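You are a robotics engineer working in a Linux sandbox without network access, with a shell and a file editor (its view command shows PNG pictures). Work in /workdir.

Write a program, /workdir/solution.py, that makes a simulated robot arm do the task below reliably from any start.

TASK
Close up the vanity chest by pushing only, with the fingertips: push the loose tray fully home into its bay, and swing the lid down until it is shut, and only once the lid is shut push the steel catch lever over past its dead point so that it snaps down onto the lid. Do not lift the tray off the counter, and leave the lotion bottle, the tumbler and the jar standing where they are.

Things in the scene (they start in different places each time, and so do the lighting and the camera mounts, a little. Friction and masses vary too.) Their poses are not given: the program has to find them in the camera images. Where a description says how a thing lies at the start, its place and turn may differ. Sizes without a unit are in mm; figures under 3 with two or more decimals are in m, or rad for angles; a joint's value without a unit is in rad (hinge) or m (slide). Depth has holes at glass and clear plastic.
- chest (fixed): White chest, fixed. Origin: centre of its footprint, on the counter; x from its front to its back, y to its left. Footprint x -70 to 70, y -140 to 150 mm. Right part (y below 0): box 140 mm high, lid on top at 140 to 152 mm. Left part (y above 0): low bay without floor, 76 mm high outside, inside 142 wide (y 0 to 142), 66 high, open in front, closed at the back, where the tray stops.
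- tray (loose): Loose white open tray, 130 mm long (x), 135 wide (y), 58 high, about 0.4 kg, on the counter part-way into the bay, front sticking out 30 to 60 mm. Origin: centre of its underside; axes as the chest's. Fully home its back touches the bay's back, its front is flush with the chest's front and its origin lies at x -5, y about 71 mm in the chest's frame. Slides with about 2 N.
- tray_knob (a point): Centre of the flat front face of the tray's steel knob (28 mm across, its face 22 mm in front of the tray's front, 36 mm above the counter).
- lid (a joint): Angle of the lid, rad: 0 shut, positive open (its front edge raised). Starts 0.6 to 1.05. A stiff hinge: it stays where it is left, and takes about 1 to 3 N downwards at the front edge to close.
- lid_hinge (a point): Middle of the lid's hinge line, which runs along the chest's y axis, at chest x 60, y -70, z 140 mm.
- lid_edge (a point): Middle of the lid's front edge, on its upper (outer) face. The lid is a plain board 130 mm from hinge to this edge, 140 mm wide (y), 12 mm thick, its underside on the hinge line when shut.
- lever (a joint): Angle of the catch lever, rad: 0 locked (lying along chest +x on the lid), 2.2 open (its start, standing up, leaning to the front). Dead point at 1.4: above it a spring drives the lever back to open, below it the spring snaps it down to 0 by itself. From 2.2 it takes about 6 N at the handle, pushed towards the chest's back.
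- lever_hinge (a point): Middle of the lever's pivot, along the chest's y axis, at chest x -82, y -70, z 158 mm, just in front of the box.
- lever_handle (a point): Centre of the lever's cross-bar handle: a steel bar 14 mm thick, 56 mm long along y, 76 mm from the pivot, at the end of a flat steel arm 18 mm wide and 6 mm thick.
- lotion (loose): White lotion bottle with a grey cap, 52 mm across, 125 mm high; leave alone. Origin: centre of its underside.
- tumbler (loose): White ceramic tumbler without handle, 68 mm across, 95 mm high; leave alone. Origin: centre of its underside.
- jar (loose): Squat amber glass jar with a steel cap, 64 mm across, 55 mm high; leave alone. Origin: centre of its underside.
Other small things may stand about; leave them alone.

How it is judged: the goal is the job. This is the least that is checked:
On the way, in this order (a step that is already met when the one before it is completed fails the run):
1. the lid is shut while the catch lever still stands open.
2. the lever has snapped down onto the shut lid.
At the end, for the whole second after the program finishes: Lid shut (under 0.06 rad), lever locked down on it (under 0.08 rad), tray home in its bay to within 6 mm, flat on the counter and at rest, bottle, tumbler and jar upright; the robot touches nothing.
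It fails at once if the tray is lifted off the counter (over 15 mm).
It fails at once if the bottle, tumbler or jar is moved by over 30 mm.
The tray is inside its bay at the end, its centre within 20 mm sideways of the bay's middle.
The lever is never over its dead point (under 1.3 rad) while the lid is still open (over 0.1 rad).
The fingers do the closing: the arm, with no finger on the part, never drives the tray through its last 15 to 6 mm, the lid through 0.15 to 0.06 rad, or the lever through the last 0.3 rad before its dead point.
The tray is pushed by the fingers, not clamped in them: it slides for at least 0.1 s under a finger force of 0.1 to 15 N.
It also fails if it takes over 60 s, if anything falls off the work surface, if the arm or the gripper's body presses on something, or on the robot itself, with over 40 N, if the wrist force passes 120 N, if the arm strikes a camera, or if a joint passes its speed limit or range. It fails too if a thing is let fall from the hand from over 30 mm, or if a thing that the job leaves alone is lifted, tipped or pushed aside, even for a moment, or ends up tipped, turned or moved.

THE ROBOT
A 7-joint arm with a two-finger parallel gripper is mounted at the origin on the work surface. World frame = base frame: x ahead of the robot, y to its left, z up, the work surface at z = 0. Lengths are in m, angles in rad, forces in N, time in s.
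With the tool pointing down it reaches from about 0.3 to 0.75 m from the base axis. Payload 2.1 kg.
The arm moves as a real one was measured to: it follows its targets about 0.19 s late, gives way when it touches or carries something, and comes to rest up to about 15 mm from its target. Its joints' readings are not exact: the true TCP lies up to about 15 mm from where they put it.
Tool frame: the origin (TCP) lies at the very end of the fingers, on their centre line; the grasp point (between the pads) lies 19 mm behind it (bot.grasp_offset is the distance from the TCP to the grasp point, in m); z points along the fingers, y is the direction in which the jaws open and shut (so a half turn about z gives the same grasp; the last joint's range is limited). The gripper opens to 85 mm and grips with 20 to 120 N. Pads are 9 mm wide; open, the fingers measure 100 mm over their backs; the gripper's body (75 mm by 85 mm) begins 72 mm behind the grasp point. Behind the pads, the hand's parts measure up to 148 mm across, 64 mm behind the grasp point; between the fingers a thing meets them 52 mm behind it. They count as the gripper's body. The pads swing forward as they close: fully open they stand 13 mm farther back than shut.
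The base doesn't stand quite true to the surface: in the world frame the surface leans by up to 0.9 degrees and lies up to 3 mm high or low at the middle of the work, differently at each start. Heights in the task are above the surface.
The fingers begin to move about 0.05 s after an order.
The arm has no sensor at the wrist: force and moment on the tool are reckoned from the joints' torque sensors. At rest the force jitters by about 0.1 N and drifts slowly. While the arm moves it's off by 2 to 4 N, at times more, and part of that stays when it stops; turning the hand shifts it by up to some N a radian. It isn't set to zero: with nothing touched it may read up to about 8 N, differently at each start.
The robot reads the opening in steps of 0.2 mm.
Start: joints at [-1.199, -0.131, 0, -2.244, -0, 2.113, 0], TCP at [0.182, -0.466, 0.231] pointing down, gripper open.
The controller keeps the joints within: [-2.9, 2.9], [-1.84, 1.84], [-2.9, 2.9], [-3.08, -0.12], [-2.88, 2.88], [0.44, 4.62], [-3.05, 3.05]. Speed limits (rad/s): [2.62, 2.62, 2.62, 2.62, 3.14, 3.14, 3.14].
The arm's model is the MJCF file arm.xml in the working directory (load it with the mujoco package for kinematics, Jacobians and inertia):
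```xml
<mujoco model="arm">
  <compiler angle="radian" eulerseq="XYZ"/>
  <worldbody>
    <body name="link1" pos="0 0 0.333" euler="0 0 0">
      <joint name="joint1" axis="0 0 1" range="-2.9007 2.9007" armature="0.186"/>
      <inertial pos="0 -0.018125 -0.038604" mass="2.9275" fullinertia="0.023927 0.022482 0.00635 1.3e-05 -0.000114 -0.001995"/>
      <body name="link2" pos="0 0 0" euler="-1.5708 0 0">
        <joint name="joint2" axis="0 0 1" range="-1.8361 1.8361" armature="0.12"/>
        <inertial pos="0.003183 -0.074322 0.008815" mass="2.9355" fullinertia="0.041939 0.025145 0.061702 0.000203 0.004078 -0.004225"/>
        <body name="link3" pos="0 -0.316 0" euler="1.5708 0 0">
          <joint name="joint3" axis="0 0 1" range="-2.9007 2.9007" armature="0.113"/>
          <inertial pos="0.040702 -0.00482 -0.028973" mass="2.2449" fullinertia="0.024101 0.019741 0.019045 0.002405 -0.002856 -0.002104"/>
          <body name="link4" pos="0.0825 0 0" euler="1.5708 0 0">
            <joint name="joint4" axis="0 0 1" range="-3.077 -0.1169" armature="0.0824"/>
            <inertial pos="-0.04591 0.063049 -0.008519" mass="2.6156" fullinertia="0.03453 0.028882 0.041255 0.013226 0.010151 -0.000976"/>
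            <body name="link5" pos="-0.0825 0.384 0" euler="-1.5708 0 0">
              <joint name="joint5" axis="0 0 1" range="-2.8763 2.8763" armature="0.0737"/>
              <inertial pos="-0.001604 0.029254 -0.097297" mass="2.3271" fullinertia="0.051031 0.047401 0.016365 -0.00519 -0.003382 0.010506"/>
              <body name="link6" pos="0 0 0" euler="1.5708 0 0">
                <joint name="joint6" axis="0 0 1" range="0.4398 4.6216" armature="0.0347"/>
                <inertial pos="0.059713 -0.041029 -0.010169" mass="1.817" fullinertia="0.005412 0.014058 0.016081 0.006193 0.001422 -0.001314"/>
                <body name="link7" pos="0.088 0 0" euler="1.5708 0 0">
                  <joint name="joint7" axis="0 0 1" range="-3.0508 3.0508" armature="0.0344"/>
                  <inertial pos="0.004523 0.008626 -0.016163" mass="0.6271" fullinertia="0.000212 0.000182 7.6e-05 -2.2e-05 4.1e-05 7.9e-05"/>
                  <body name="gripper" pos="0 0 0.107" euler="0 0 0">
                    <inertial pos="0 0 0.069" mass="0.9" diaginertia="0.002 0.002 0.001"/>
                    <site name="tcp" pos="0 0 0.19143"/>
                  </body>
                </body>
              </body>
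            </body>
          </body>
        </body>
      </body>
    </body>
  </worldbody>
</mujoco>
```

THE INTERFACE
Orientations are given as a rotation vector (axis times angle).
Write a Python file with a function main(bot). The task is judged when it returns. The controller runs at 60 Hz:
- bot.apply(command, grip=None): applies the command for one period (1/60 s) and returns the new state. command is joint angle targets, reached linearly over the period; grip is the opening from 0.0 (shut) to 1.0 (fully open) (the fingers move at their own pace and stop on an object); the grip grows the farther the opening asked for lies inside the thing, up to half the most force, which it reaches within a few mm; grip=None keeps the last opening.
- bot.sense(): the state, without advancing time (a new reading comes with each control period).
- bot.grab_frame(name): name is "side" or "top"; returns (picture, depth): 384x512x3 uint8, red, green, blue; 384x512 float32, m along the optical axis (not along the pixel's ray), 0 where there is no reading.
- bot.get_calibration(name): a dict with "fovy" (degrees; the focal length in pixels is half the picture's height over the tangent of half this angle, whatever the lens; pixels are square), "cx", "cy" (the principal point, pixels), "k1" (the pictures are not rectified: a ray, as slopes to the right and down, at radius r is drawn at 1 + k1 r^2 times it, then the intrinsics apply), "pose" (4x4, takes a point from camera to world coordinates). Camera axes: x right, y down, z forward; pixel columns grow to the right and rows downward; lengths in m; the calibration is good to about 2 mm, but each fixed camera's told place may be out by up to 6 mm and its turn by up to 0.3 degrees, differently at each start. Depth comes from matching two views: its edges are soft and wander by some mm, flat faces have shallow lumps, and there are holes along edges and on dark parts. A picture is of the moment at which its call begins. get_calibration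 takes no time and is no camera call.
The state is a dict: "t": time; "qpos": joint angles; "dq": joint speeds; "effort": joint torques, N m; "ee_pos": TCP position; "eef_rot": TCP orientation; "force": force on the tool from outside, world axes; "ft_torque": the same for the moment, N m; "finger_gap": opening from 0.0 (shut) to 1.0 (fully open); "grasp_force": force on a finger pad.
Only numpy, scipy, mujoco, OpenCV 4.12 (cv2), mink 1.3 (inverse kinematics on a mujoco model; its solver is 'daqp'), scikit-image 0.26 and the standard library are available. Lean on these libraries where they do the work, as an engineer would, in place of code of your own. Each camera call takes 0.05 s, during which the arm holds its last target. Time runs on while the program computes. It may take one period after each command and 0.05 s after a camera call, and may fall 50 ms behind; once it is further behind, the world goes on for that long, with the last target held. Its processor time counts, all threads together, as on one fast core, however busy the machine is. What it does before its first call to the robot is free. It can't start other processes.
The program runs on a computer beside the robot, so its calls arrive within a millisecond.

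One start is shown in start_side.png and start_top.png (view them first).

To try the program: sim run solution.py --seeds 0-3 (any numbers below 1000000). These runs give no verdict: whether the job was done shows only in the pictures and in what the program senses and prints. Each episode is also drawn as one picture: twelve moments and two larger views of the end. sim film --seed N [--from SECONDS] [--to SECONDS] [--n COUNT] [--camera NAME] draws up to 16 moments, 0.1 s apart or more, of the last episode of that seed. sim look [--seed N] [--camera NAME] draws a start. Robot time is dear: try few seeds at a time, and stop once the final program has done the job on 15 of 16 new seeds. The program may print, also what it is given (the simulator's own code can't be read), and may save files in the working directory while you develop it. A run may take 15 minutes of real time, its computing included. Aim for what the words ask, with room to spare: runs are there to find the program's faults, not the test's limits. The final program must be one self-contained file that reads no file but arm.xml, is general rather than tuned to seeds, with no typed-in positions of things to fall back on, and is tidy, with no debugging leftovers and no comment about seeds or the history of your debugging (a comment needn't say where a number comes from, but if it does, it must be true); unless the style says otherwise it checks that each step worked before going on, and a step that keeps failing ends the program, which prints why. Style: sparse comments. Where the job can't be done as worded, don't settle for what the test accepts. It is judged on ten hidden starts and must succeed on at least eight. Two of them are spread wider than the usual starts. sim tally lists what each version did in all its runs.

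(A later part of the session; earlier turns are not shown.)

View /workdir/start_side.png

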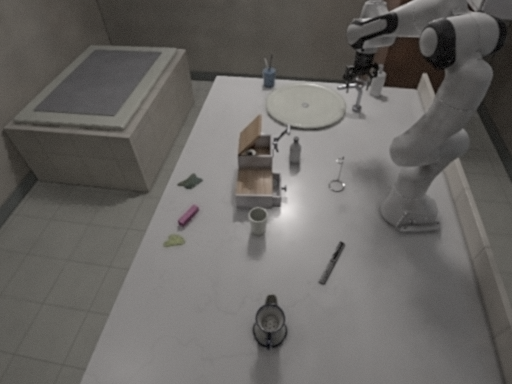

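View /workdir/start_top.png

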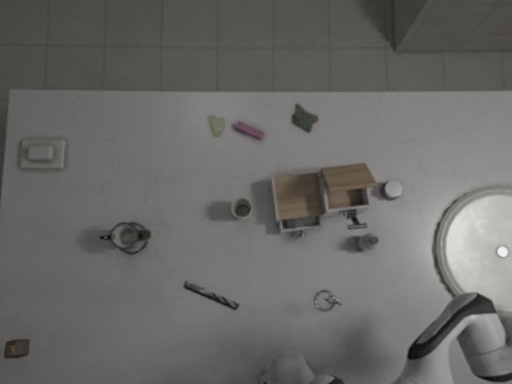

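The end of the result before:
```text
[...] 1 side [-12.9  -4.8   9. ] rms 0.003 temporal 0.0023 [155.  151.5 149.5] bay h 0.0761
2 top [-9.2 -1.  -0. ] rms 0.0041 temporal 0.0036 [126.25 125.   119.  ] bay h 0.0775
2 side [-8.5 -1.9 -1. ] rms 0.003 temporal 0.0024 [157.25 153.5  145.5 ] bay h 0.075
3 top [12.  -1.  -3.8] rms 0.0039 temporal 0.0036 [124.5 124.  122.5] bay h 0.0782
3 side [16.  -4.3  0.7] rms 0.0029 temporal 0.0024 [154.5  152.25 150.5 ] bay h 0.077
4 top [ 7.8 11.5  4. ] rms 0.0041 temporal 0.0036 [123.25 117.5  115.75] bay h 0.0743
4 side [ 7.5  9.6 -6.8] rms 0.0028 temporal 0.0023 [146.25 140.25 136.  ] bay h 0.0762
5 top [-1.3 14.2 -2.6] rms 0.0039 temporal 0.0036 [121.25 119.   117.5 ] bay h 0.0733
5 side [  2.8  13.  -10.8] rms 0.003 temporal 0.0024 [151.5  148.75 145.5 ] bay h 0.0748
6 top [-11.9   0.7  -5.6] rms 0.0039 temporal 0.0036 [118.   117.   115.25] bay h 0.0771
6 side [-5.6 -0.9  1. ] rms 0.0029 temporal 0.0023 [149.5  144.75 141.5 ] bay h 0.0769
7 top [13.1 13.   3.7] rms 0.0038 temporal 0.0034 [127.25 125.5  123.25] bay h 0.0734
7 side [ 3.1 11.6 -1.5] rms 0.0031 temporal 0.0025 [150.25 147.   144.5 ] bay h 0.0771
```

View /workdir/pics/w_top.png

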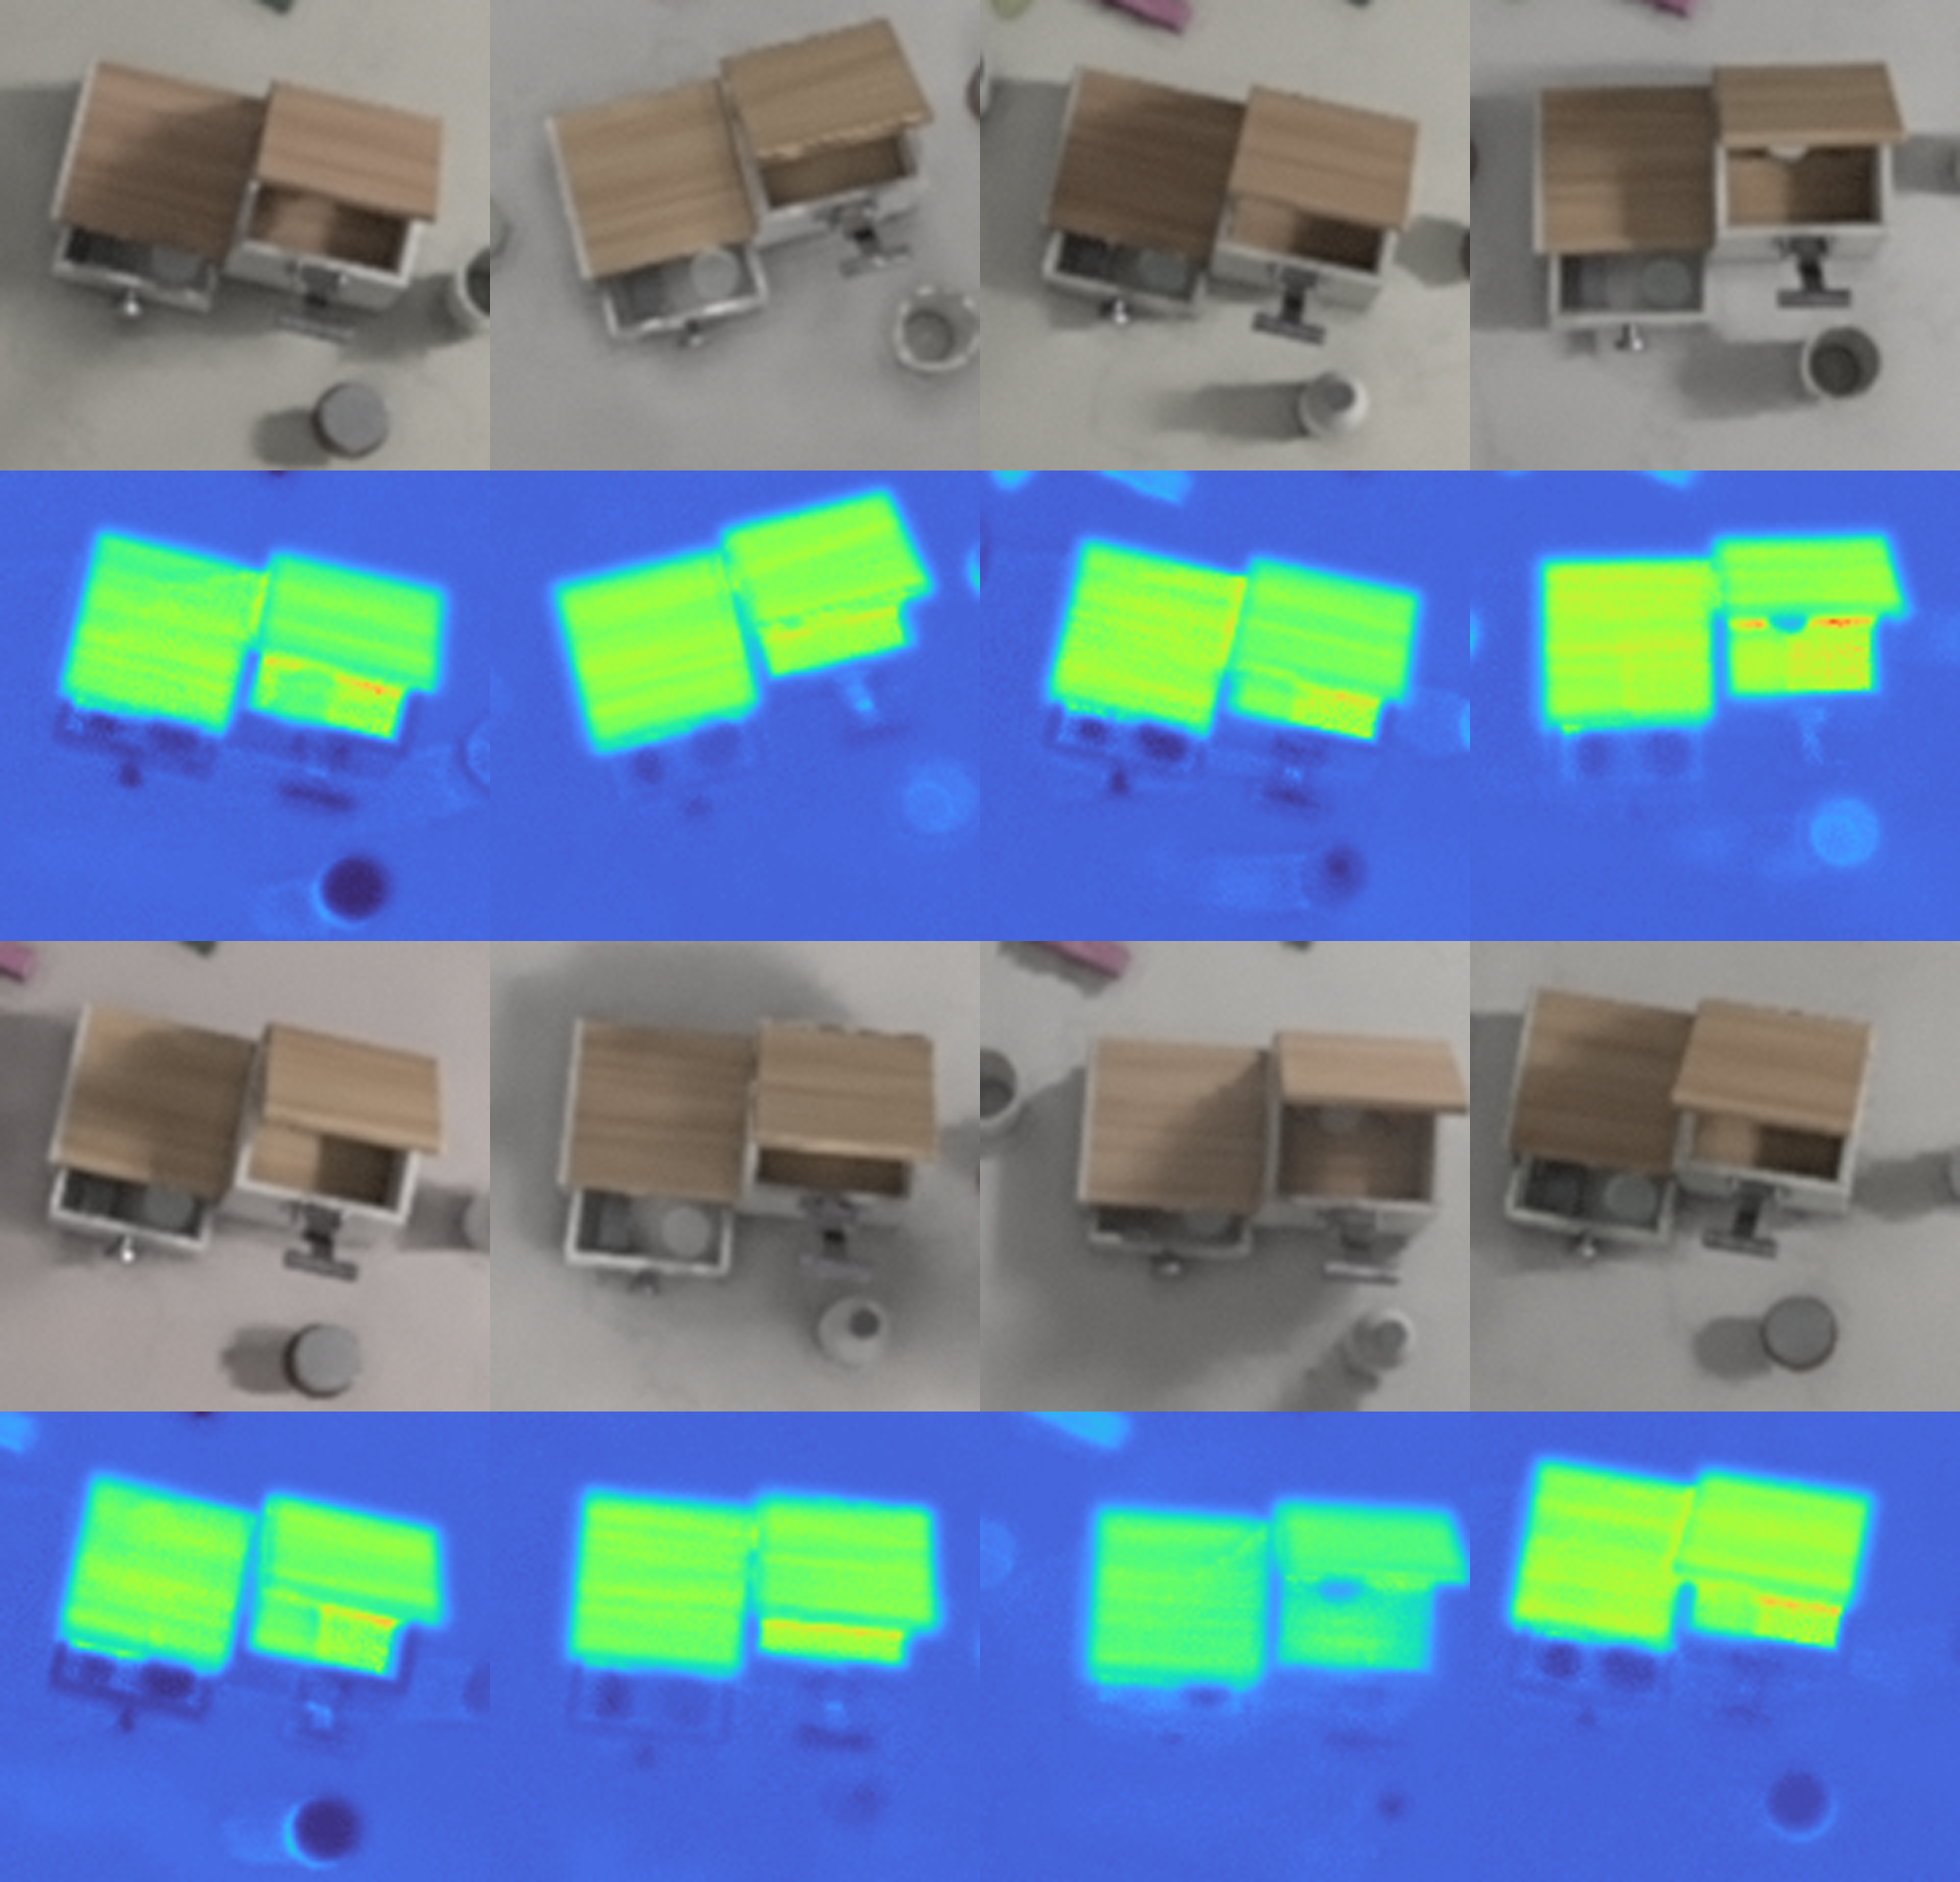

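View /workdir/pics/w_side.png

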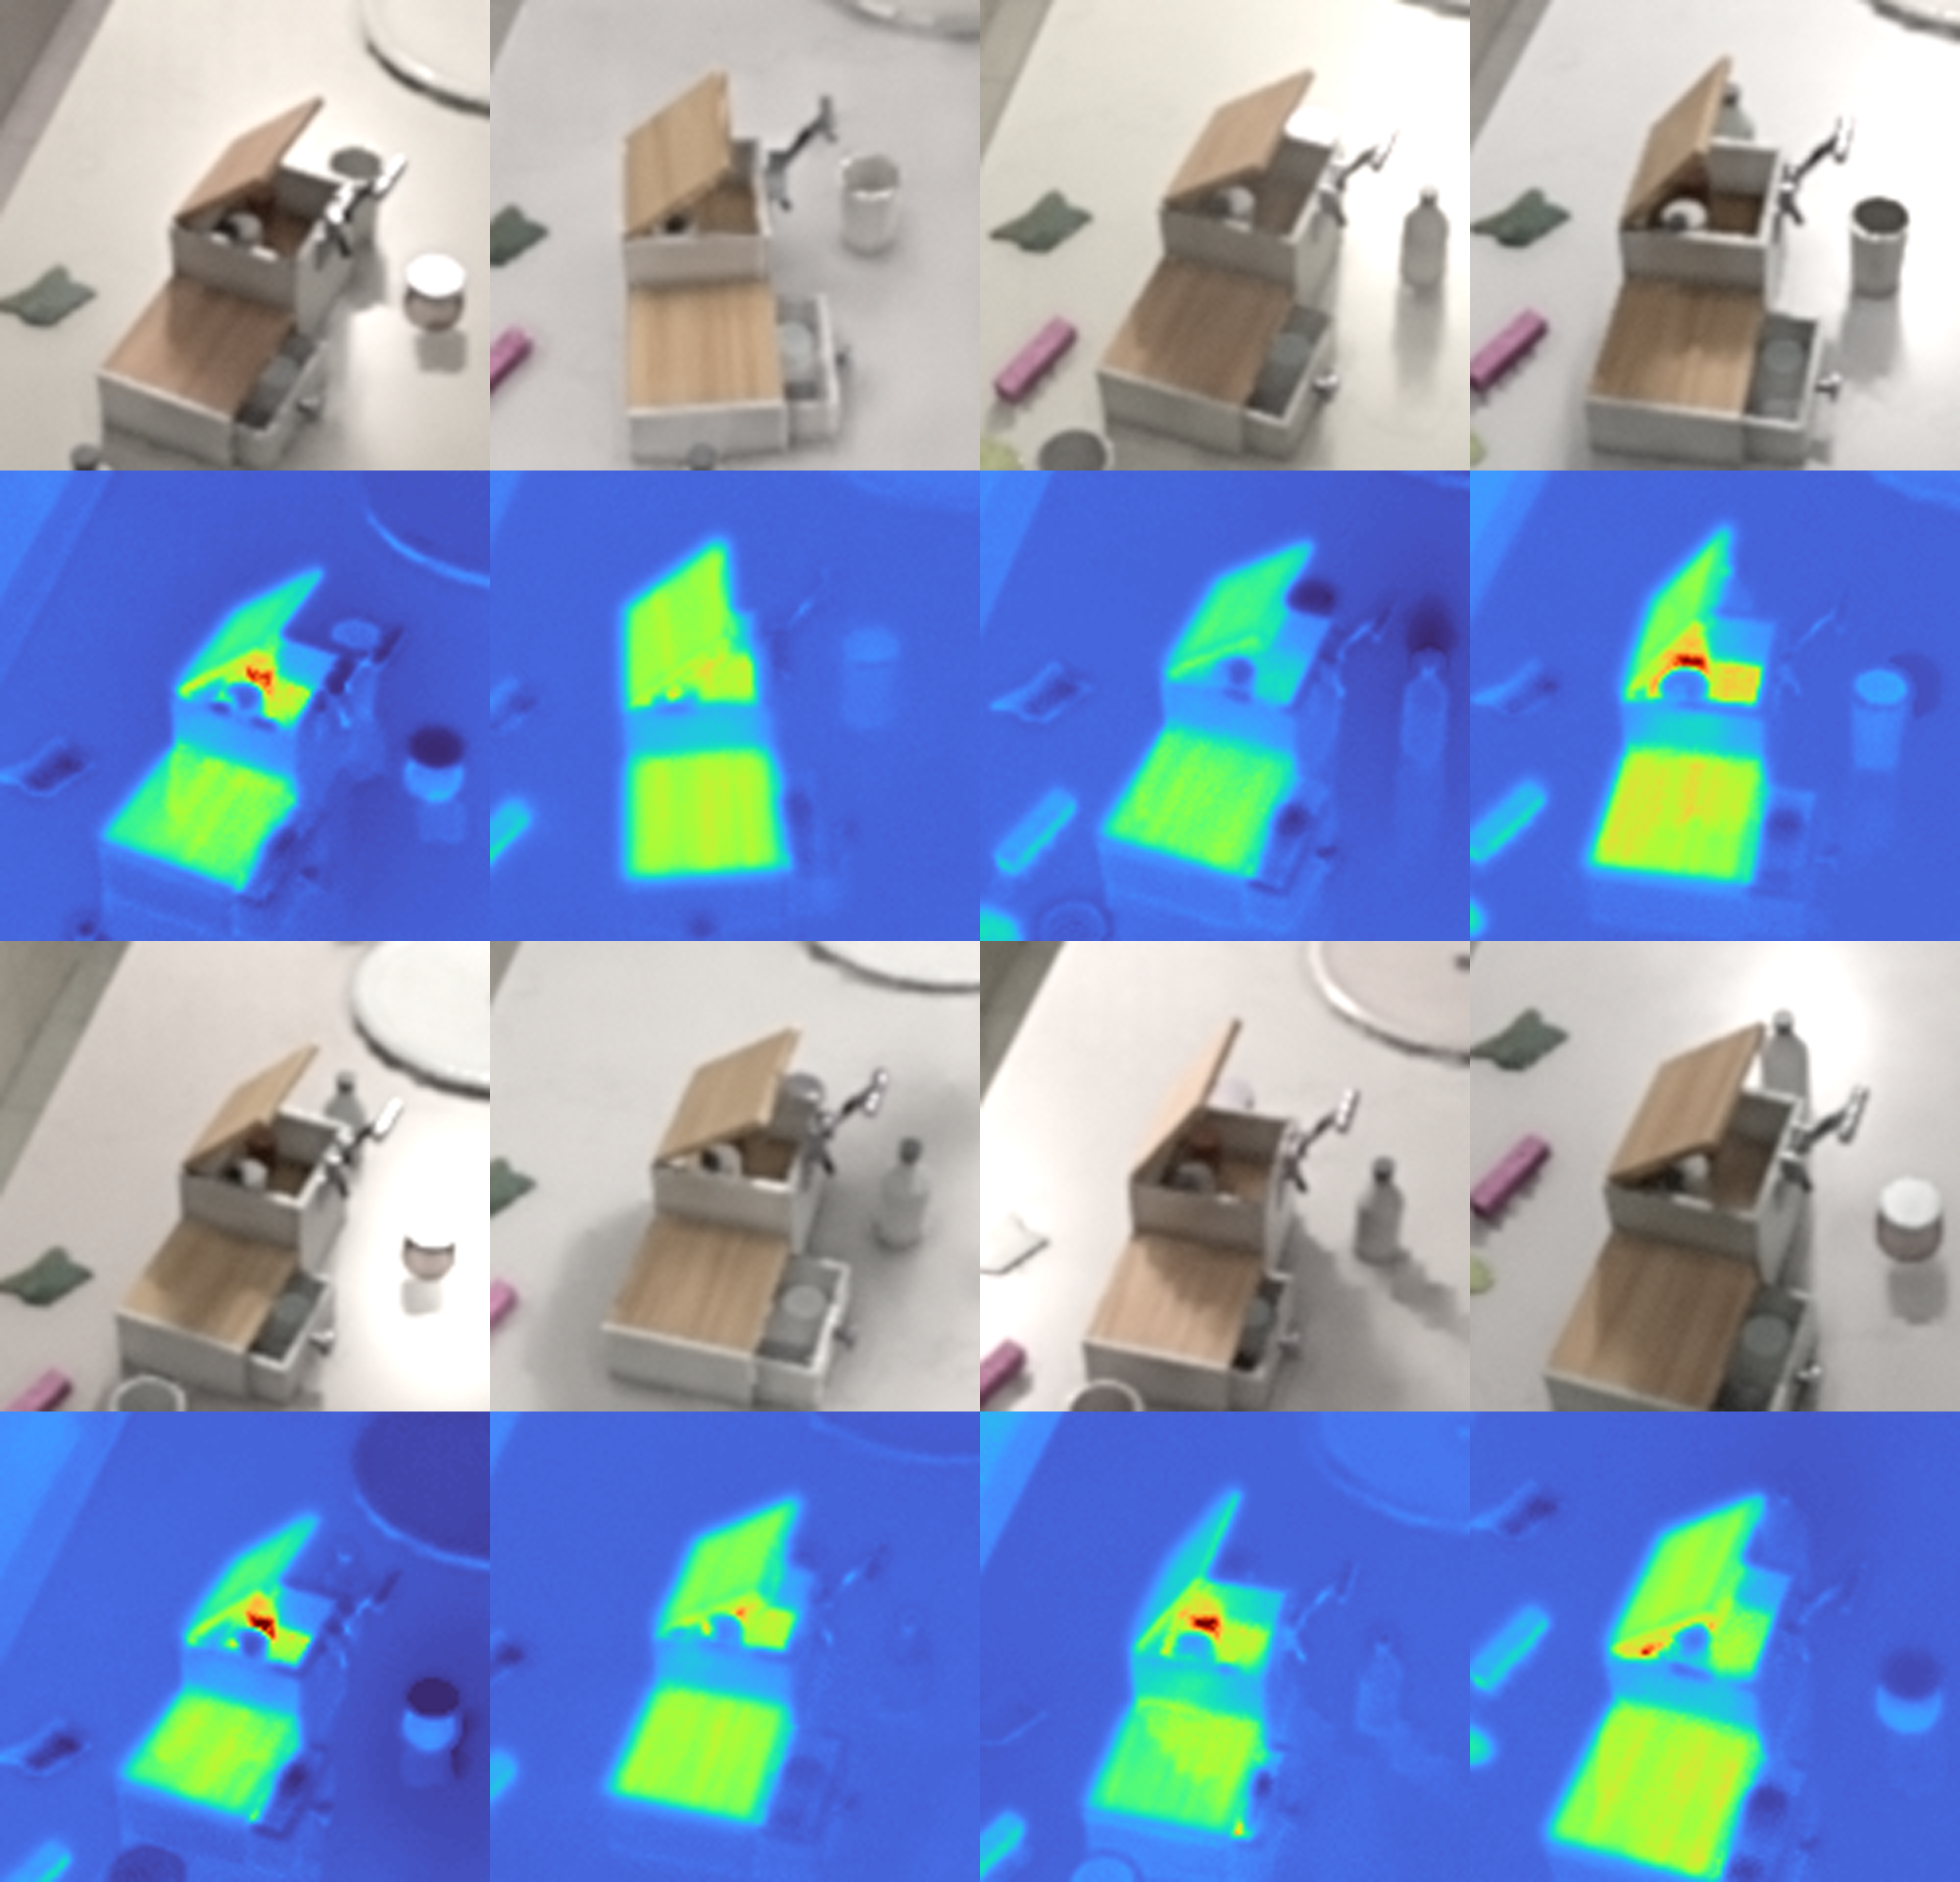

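```bash
cd /workdir; cat > perc.py <<'E'
import itertools

import cv2
import mink
import mujoco
import numpy as np
from scipy import ndimage
from scipy.optimize import least_squares
from scipy.spatial.transform import Rotation, Slerp

# The chest in its own frame, m.
FRONT, BACK, RIGHT, LEFT = -0.070, 0.070, -0.140, 0.150
BAY_WIDTH, BAY_INSIDE, BAY_TOP, BOX_TOP = 0.142, 0.066, 0.076, 0.140
LID_HINGE = np.array([0.060, -0.070, 0.140])
LID_LENGTH, LID_WIDTH, LID_THICKNESS = 0.130, 0.140, 0.012
LEVER_HINGE = np.array([-0.082, -0.070, 0.158])
LEVER_LENGTH, HANDLE_RADIUS, LEVER_OPEN = 0.076, 0.007, 2.2
KNOB_HOME = np.array([-0.092, 0.071, 0.036])
TRAY_HEIGHT = 0.058


class StepFailed(Exception):
    pass


def transform(pose, points):
    return np.asarray(points) @ pose[:3, :3].T + pose[:3, 3]


def lid_point(angle, along, above=LID_THICKNESS, across=0.0):
    c, s = np.cos(angle), np.sin(angle)
    return LID_HINGE + [above * s - along * c, across, along * s + above * c]


def lever_point(angle, along=LEVER_LENGTH, across=0.0):
    return LEVER_HINGE + [along * np.cos(angle), across, along * np.sin(angle)]


def wooden_boards(lid):
    """Corners of the bay's top and of the lid."""
    bay = itertools.product((FRONT, BACK), (0, BAY_WIDTH), (BAY_INSIDE, BAY_TOP))
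    sides = itertools.product((0, LID_LENGTH), (0, LID_THICKNESS), (-LID_WIDTH / 2, LID_WIDTH / 2))
    return np.array([list(bay), [lid_point(lid, *corner) for corner in sides]])


def sample(image, pixels):
    return ndimage.map_coordinates(image, [pixels[..., 1], pixels[..., 0]], order=1, mode="nearest")


class Camera:
    """A fixed camera. It keeps its own pose of the chest, so that its mounting error cancels."""

    def __init__(self, bot, name):
        self.bot, self.name = bot, name
        cal = bot.get_calibration(name)
        self.pose = np.array(cal["pose"])
        self.from_world = np.linalg.inv(self.pose)
        self.focal = 192 / np.tan(np.radians(cal["fovy"]) / 2)
        self.centre, self.k1 = np.array([cal["cx"], cal["cy"]]), cal["k1"]
        drawn = (np.dstack(np.meshgrid(np.arange(512), np.arange(384))) - self.centre) / self.focal
        slopes = drawn
        for _ in range(6):
            slopes = drawn / (1 + self.k1 * (slopes**2).sum(-1, keepdims=True))
        self.rays = np.dstack([slopes, np.ones((384, 512))])
        self.plane = self.white = self.chest = None

    def look(self, frames=3):
        pictures, depths = zip(*(self.bot.grab_frame(self.name) for _ in range(frames)))
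        self.picture = np.mean(pictures, axis=0)
        readings = np.count_nonzero(depths, axis=0)
        depth = np.sum(depths, axis=0) / np.maximum(readings, 1)
        self.valid = readings > frames / 2
        self.cloud = transform(self.pose, self.rays * depth[..., None])
        if self.plane is None:
            self.fit_counter()
        balanced = self.picture / self.white + 0.03
        self.grey = balanced.mean(-1)
        self.wood = np.log(balanced[..., 0] / balanced[..., 2])

    def fit_counter(self):
        x, y, z = np.moveaxis(self.cloud, -1, 0)
        counter = self.valid & (abs(x - 0.5) < 0.25) & (abs(y) < 0.4) & (abs(z) < 0.03)
        points = self.cloud[counter][::7]
        design = np.c_[points[:, :2], np.ones(len(points))]
        self.plane = least_squares(lambda c: design @ c - points[:, 2], np.zeros(3),
                                   loss="cauchy", f_scale=0.004).x
        self.white = np.median(self.picture[counter], axis=0)

    def on_counter(self, x, y, yaw):
        up = np.array([-self.plane[0], -self.plane[1], 1.0])
        up /= np.linalg.norm(up)
        left = np.cross(up, [np.cos(yaw), np.sin(yaw), 0])
        left /= np.linalg.norm(left)
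        pose = np.eye(4)
        pose[:3] = np.c_[np.cross(left, up), left, up, [x, y, self.plane @ [x, y, 1]]]
        return pose

    def project(self, points, chest=None):
        p = transform(self.from_world @ (self.chest if chest is None else chest), points)
        slopes = p[..., :2] / p[..., 2:]
        return self.centre + self.focal * slopes * (1 + self.k1 * (slopes**2).sum(-1, keepdims=True))

    def points(self):
        return transform(np.linalg.inv(self.chest), self.cloud[self.valid])

    def wood_edges(self, chest, lid, reach):
        """Pairs the boards' outlines with the places nearby where the wood's colour ends."""
        steps = np.arange(-reach, reach + 0.01, 0.25)
        matches = []
        for board, corners in enumerate(wooden_boards(lid)):
            pixels = self.project(corners, chest)
            hull = cv2.convexHull(pixels.astype(np.float32), returnPoints=False).ravel()
            for a, b in zip(hull, np.roll(hull, 1)):
                length = np.linalg.norm(pixels[b] - pixels[a])
                if length < 8 or np.abs(corners[[a, b], 1]).max() < 1e-6:
                    continue
                normal = (pixels[b] - pixels[a])[::-1] * [1, -1] / length
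                normal *= np.sign(normal @ (pixels[a] - pixels.mean(0)))
                for share in np.linspace(0.12, 0.88, 12):
                    line = pixels[a] + share * (pixels[b] - pixels[a]) + steps[:, None] * normal
                    drop = sample(self.wood, line - normal) - sample(self.wood, line + normal)
                    best = drop.argmax()
                    if drop[best] > 0.09 and 0 < best < len(steps) - 1:
                        matches.append((board, a, b, share, line[best], normal))
        if len(matches) < 30:
            raise StepFailed(f"the {self.name} camera does not show the chest's outline")
        return [np.array(column) for column in zip(*matches)]

    def fit_chest(self, guess):
        """Refines (x, y, yaw, lid angle) on the outlines of the wooden boards."""
        fit = np.array(guess, float)
        for reach in (6, 4, 2.5):
            board, a, b, share, seen, normal = self.wood_edges(self.on_counter(*fit[:3]), fit[3], reach)

            def misses(p):
                corners = wooden_boards(p[3])
                points = corners[board, a] + share[:, None] * (corners[board, b] - corners[board, a])
                return ((self.project(points, self.on_counter(*p[:3])) - seen) * normal).sum(1)

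            result = least_squares(misses, fit, loss="soft_l1", f_scale=0.4, x_scale=[1, 1, 8, 8])
            fit = result.x
        self.dbg = (len(seen), np.median(abs(result.fun)))
        return fit


def rough_chest(camera):
    """(x, y, yaw) of the best match of the chest's shape in the height map."""
    cell, corner, size, half = 0.005, np.array([0.1, -0.6]), (170, 240), 38
    points = camera.cloud[camera.valid]
    heights = points[:, 2] - points[:, :2] @ camera.plane[:2] - camera.plane[2]
    index = np.round((points[:, :2] - corner) / cell).astype(int)
    inside = ((index >= 0) & (index < size)).all(1)
    relief = np.full(size, -1, np.float32)
    np.maximum.at(relief, tuple(index[inside].T), np.clip(heights[inside], 0, 0.12))
    relief = np.where(relief < 0, ndimage.maximum_filter(relief, 3), relief).clip(0)
    u, v = np.mgrid[-half:half + 1, -half:half + 1] * cell
    best = (np.inf,)
    for yaw in np.radians(np.arange(-90, 91, 3)):
        x, y = u * np.cos(yaw) + v * np.sin(yaw), v * np.cos(yaw) - u * np.sin(yaw)
        body = (abs(x) < BACK) & (y > RIGHT) & (y < LEFT)
        shape = (body * np.where(y > 0, BAY_TOP, 0.115)).astype(np.float32)
        mask = ndimage.binary_dilation(body, iterations=4).astype(np.float32)
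        cost = cv2.matchTemplate(relief, shape, cv2.TM_SQDIFF, mask=mask) / mask.sum()
        at = np.unravel_index(cost.argmin(), cost.shape)
        best = min(best, (cost[at], *(corner + (np.array(at) + half) * cell), yaw))
    camera.dbg = best[0]**.5
    if best[0] > 0.035**2:
        raise StepFailed("nothing on the counter has the chest's shape")
    return best[1:]


def lid_angle_from_depth(camera):
    x, y, z = (camera.points() - LID_HINGE).T
    radius = np.hypot(x, z)
    on_lid = (abs(y) < 0.055) & (z > -0.005) & (x < 0.01) & (radius > 0.05) & (radius < 0.11)
    if on_lid.sum() < 30:
        raise StepFailed("the lid is not to be seen")
    return np.median(np.arctan2(z[on_lid], -x[on_lid]) - np.arcsin(LID_THICKNESS / radius[on_lid]))
E
cat > t1.py <<'E'
from perc import *
import pickle,time
class B:
    def __init__(s,d): s.d=d; s.i=0
    def get_calibration(s,n): return s.d[n]['cal']
    def grab_frame(s,n): s.i+=1; return s.d[n]['fr'][s.i%len(s.d[n]['fr'])]
def overlay(c,lid,extra=()):
    im=cv2.resize(np.clip(c.picture[...,::-1]*1.2,0,255).astype(np.uint8),None,fx=4,fy=4,interpolation=cv2.INTER_CUBIC)
    P=lambda p:tuple(np.round(c.project(np.array(p))*4+1.5).astype(int))
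    for b in wooden_boards(lid):
        for i in range(8):
            for k in(1,2,4):
                if not i&k: cv2.line(im,P(b[i]),P(b[i|k]),(0,255,0),1)
    cv2.line(im,P(lever_point(2.2,across=-.028)),P(lever_point(2.2,across=.028)),(0,0,255),1)
    cv2.line(im,P(lever_point(2.2)),P(LEVER_HINGE),(0,0,255),1)
    cv2.line(im,P([FRONT,LEFT,0]),P([BACK,LEFT,0]),(255,0,0),1)
    for e in extra: cv2.circle(im,P(e),3,(0,255,255),1)
    u,v=P([-.03,0,.1]); return im[v-240:v+240,u-250:u+250]
if __name__=='__main__':
  o=[[],[]]
  for k in range(8):
    b=B(pickle.load(open(f'data/s{k}.pkl','rb')))
    top,side=Camera(b,'top'),Camera(b,'side'); t=time.process_time()
    top.look();side.look(); t1=time.process_time()
    g=rough_chest(top); top.chest=top.on_counter(*g); l=lid_angle_from_depth(top)
    print(k,'rough',np.round([*g,l],3),round(top.dbg,3),round(t1-t,2),round(time.process_time()-t1,2))
    f=[*g,l]
    for i,c in enumerate((top,side)):
        f=c.fit_chest(f); c.chest=c.on_counter(*f[:3]); print('    ',c.name,f.round(4),c.dbg,round(lid_angle_from_depth(c),3))
        o[i].append(overlay(c,f[3]))
  cv2.imwrite('pics/o.png',np.vstack([np.hstack(o[i][j:j+4]) for j in(0,4) for i in (0,1)]))
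E
python t1.py
```

View /workdir/pics/o.png

```text
0 rough [ 0.645 -0.035 -0.262  0.723] 0.03 0.18 0.55
     top [ 0.6421 -0.029  -0.2452  0.7015] (66, np.float64(0.27965480523681774)) 0.749
     side [ 0.6314 -0.0416 -0.2595  0.7962] (66, np.float64(0.23741636589627796)) 0.767
1 rough [0.61  0.05  0.209 0.64 ] 0.033 0.1 0.42
     top [0.6011 0.0572 0.2313 0.6765] (61, np.float64(0.258998559407388)) 0.689
     side [0.6057 0.0434 0.1986 0.7713] (63, np.float64(0.28566918344839703)) 0.675
2 rough [ 0.625  0.045 -0.209  0.634] 0.032 0.09 0.55
     top [ 0.6216  0.0509 -0.2065  0.6322] (61, np.float64(0.4540713272400831)) 0.665
     side [ 0.619   0.0378 -0.2131  0.7368] (62, np.float64(0.2662452178633866)) 0.724
3 rough [0.63  0.06  0.052 0.878] 0.03 0.09 0.52
     top [0.6256 0.0621 0.0481 0.8851] (67, np.float64(0.23247295377266392)) 0.92
     side [0.6235 0.0569 0.0334 0.9269] (69, np.float64(0.4430807439451582)) 0.948
4 rough [ 0.64  -0.105 -0.157  0.726] 0.032 0.09 0.5
     top [ 0.6422 -0.0914 -0.198   0.7336] (63, np.float64(0.3092408599186803)) 0.749
     side [ 0.6403 -0.0992 -0.2083  0.8242] (65, np.float64(0.26057266134604057)) 0.808
5 rough [ 0.58   0.02  -0.052  0.563] 0.031 0.09 0.52
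     top [ 0.5732  0.0246 -0.0894  0.2868] (56, np.float64(0.31876285461486925)) 0.639
     side [ 0.574   0.0139 -0.1015  0.5531] (56, np.float64(0.269893101456501)) 0.63
6 rough [ 0.63  -0.035 -0.052  0.941] 0.031 0.09 0.52
     top [ 0.6264 -0.0323 -0.0551  0.9849] (47, np.float64(0.2470457256927666)) 0.98
     side [ 0.6203 -0.0394 -0.1107  1.0777] (51, np.float64(0.4244022523259928)) 1.074
7 rough [ 0.605  0.225 -0.105  0.633] 0.029 0.1 0.51
     top [ 0.6029  0.229  -0.1288  0.6694] (63, np.float64(0.5400564016637424)) 0.671
     side [ 0.5997  0.2266 -0.1446  0.7042] (69, np.float64(0.35952400038397825)) 0.705
```

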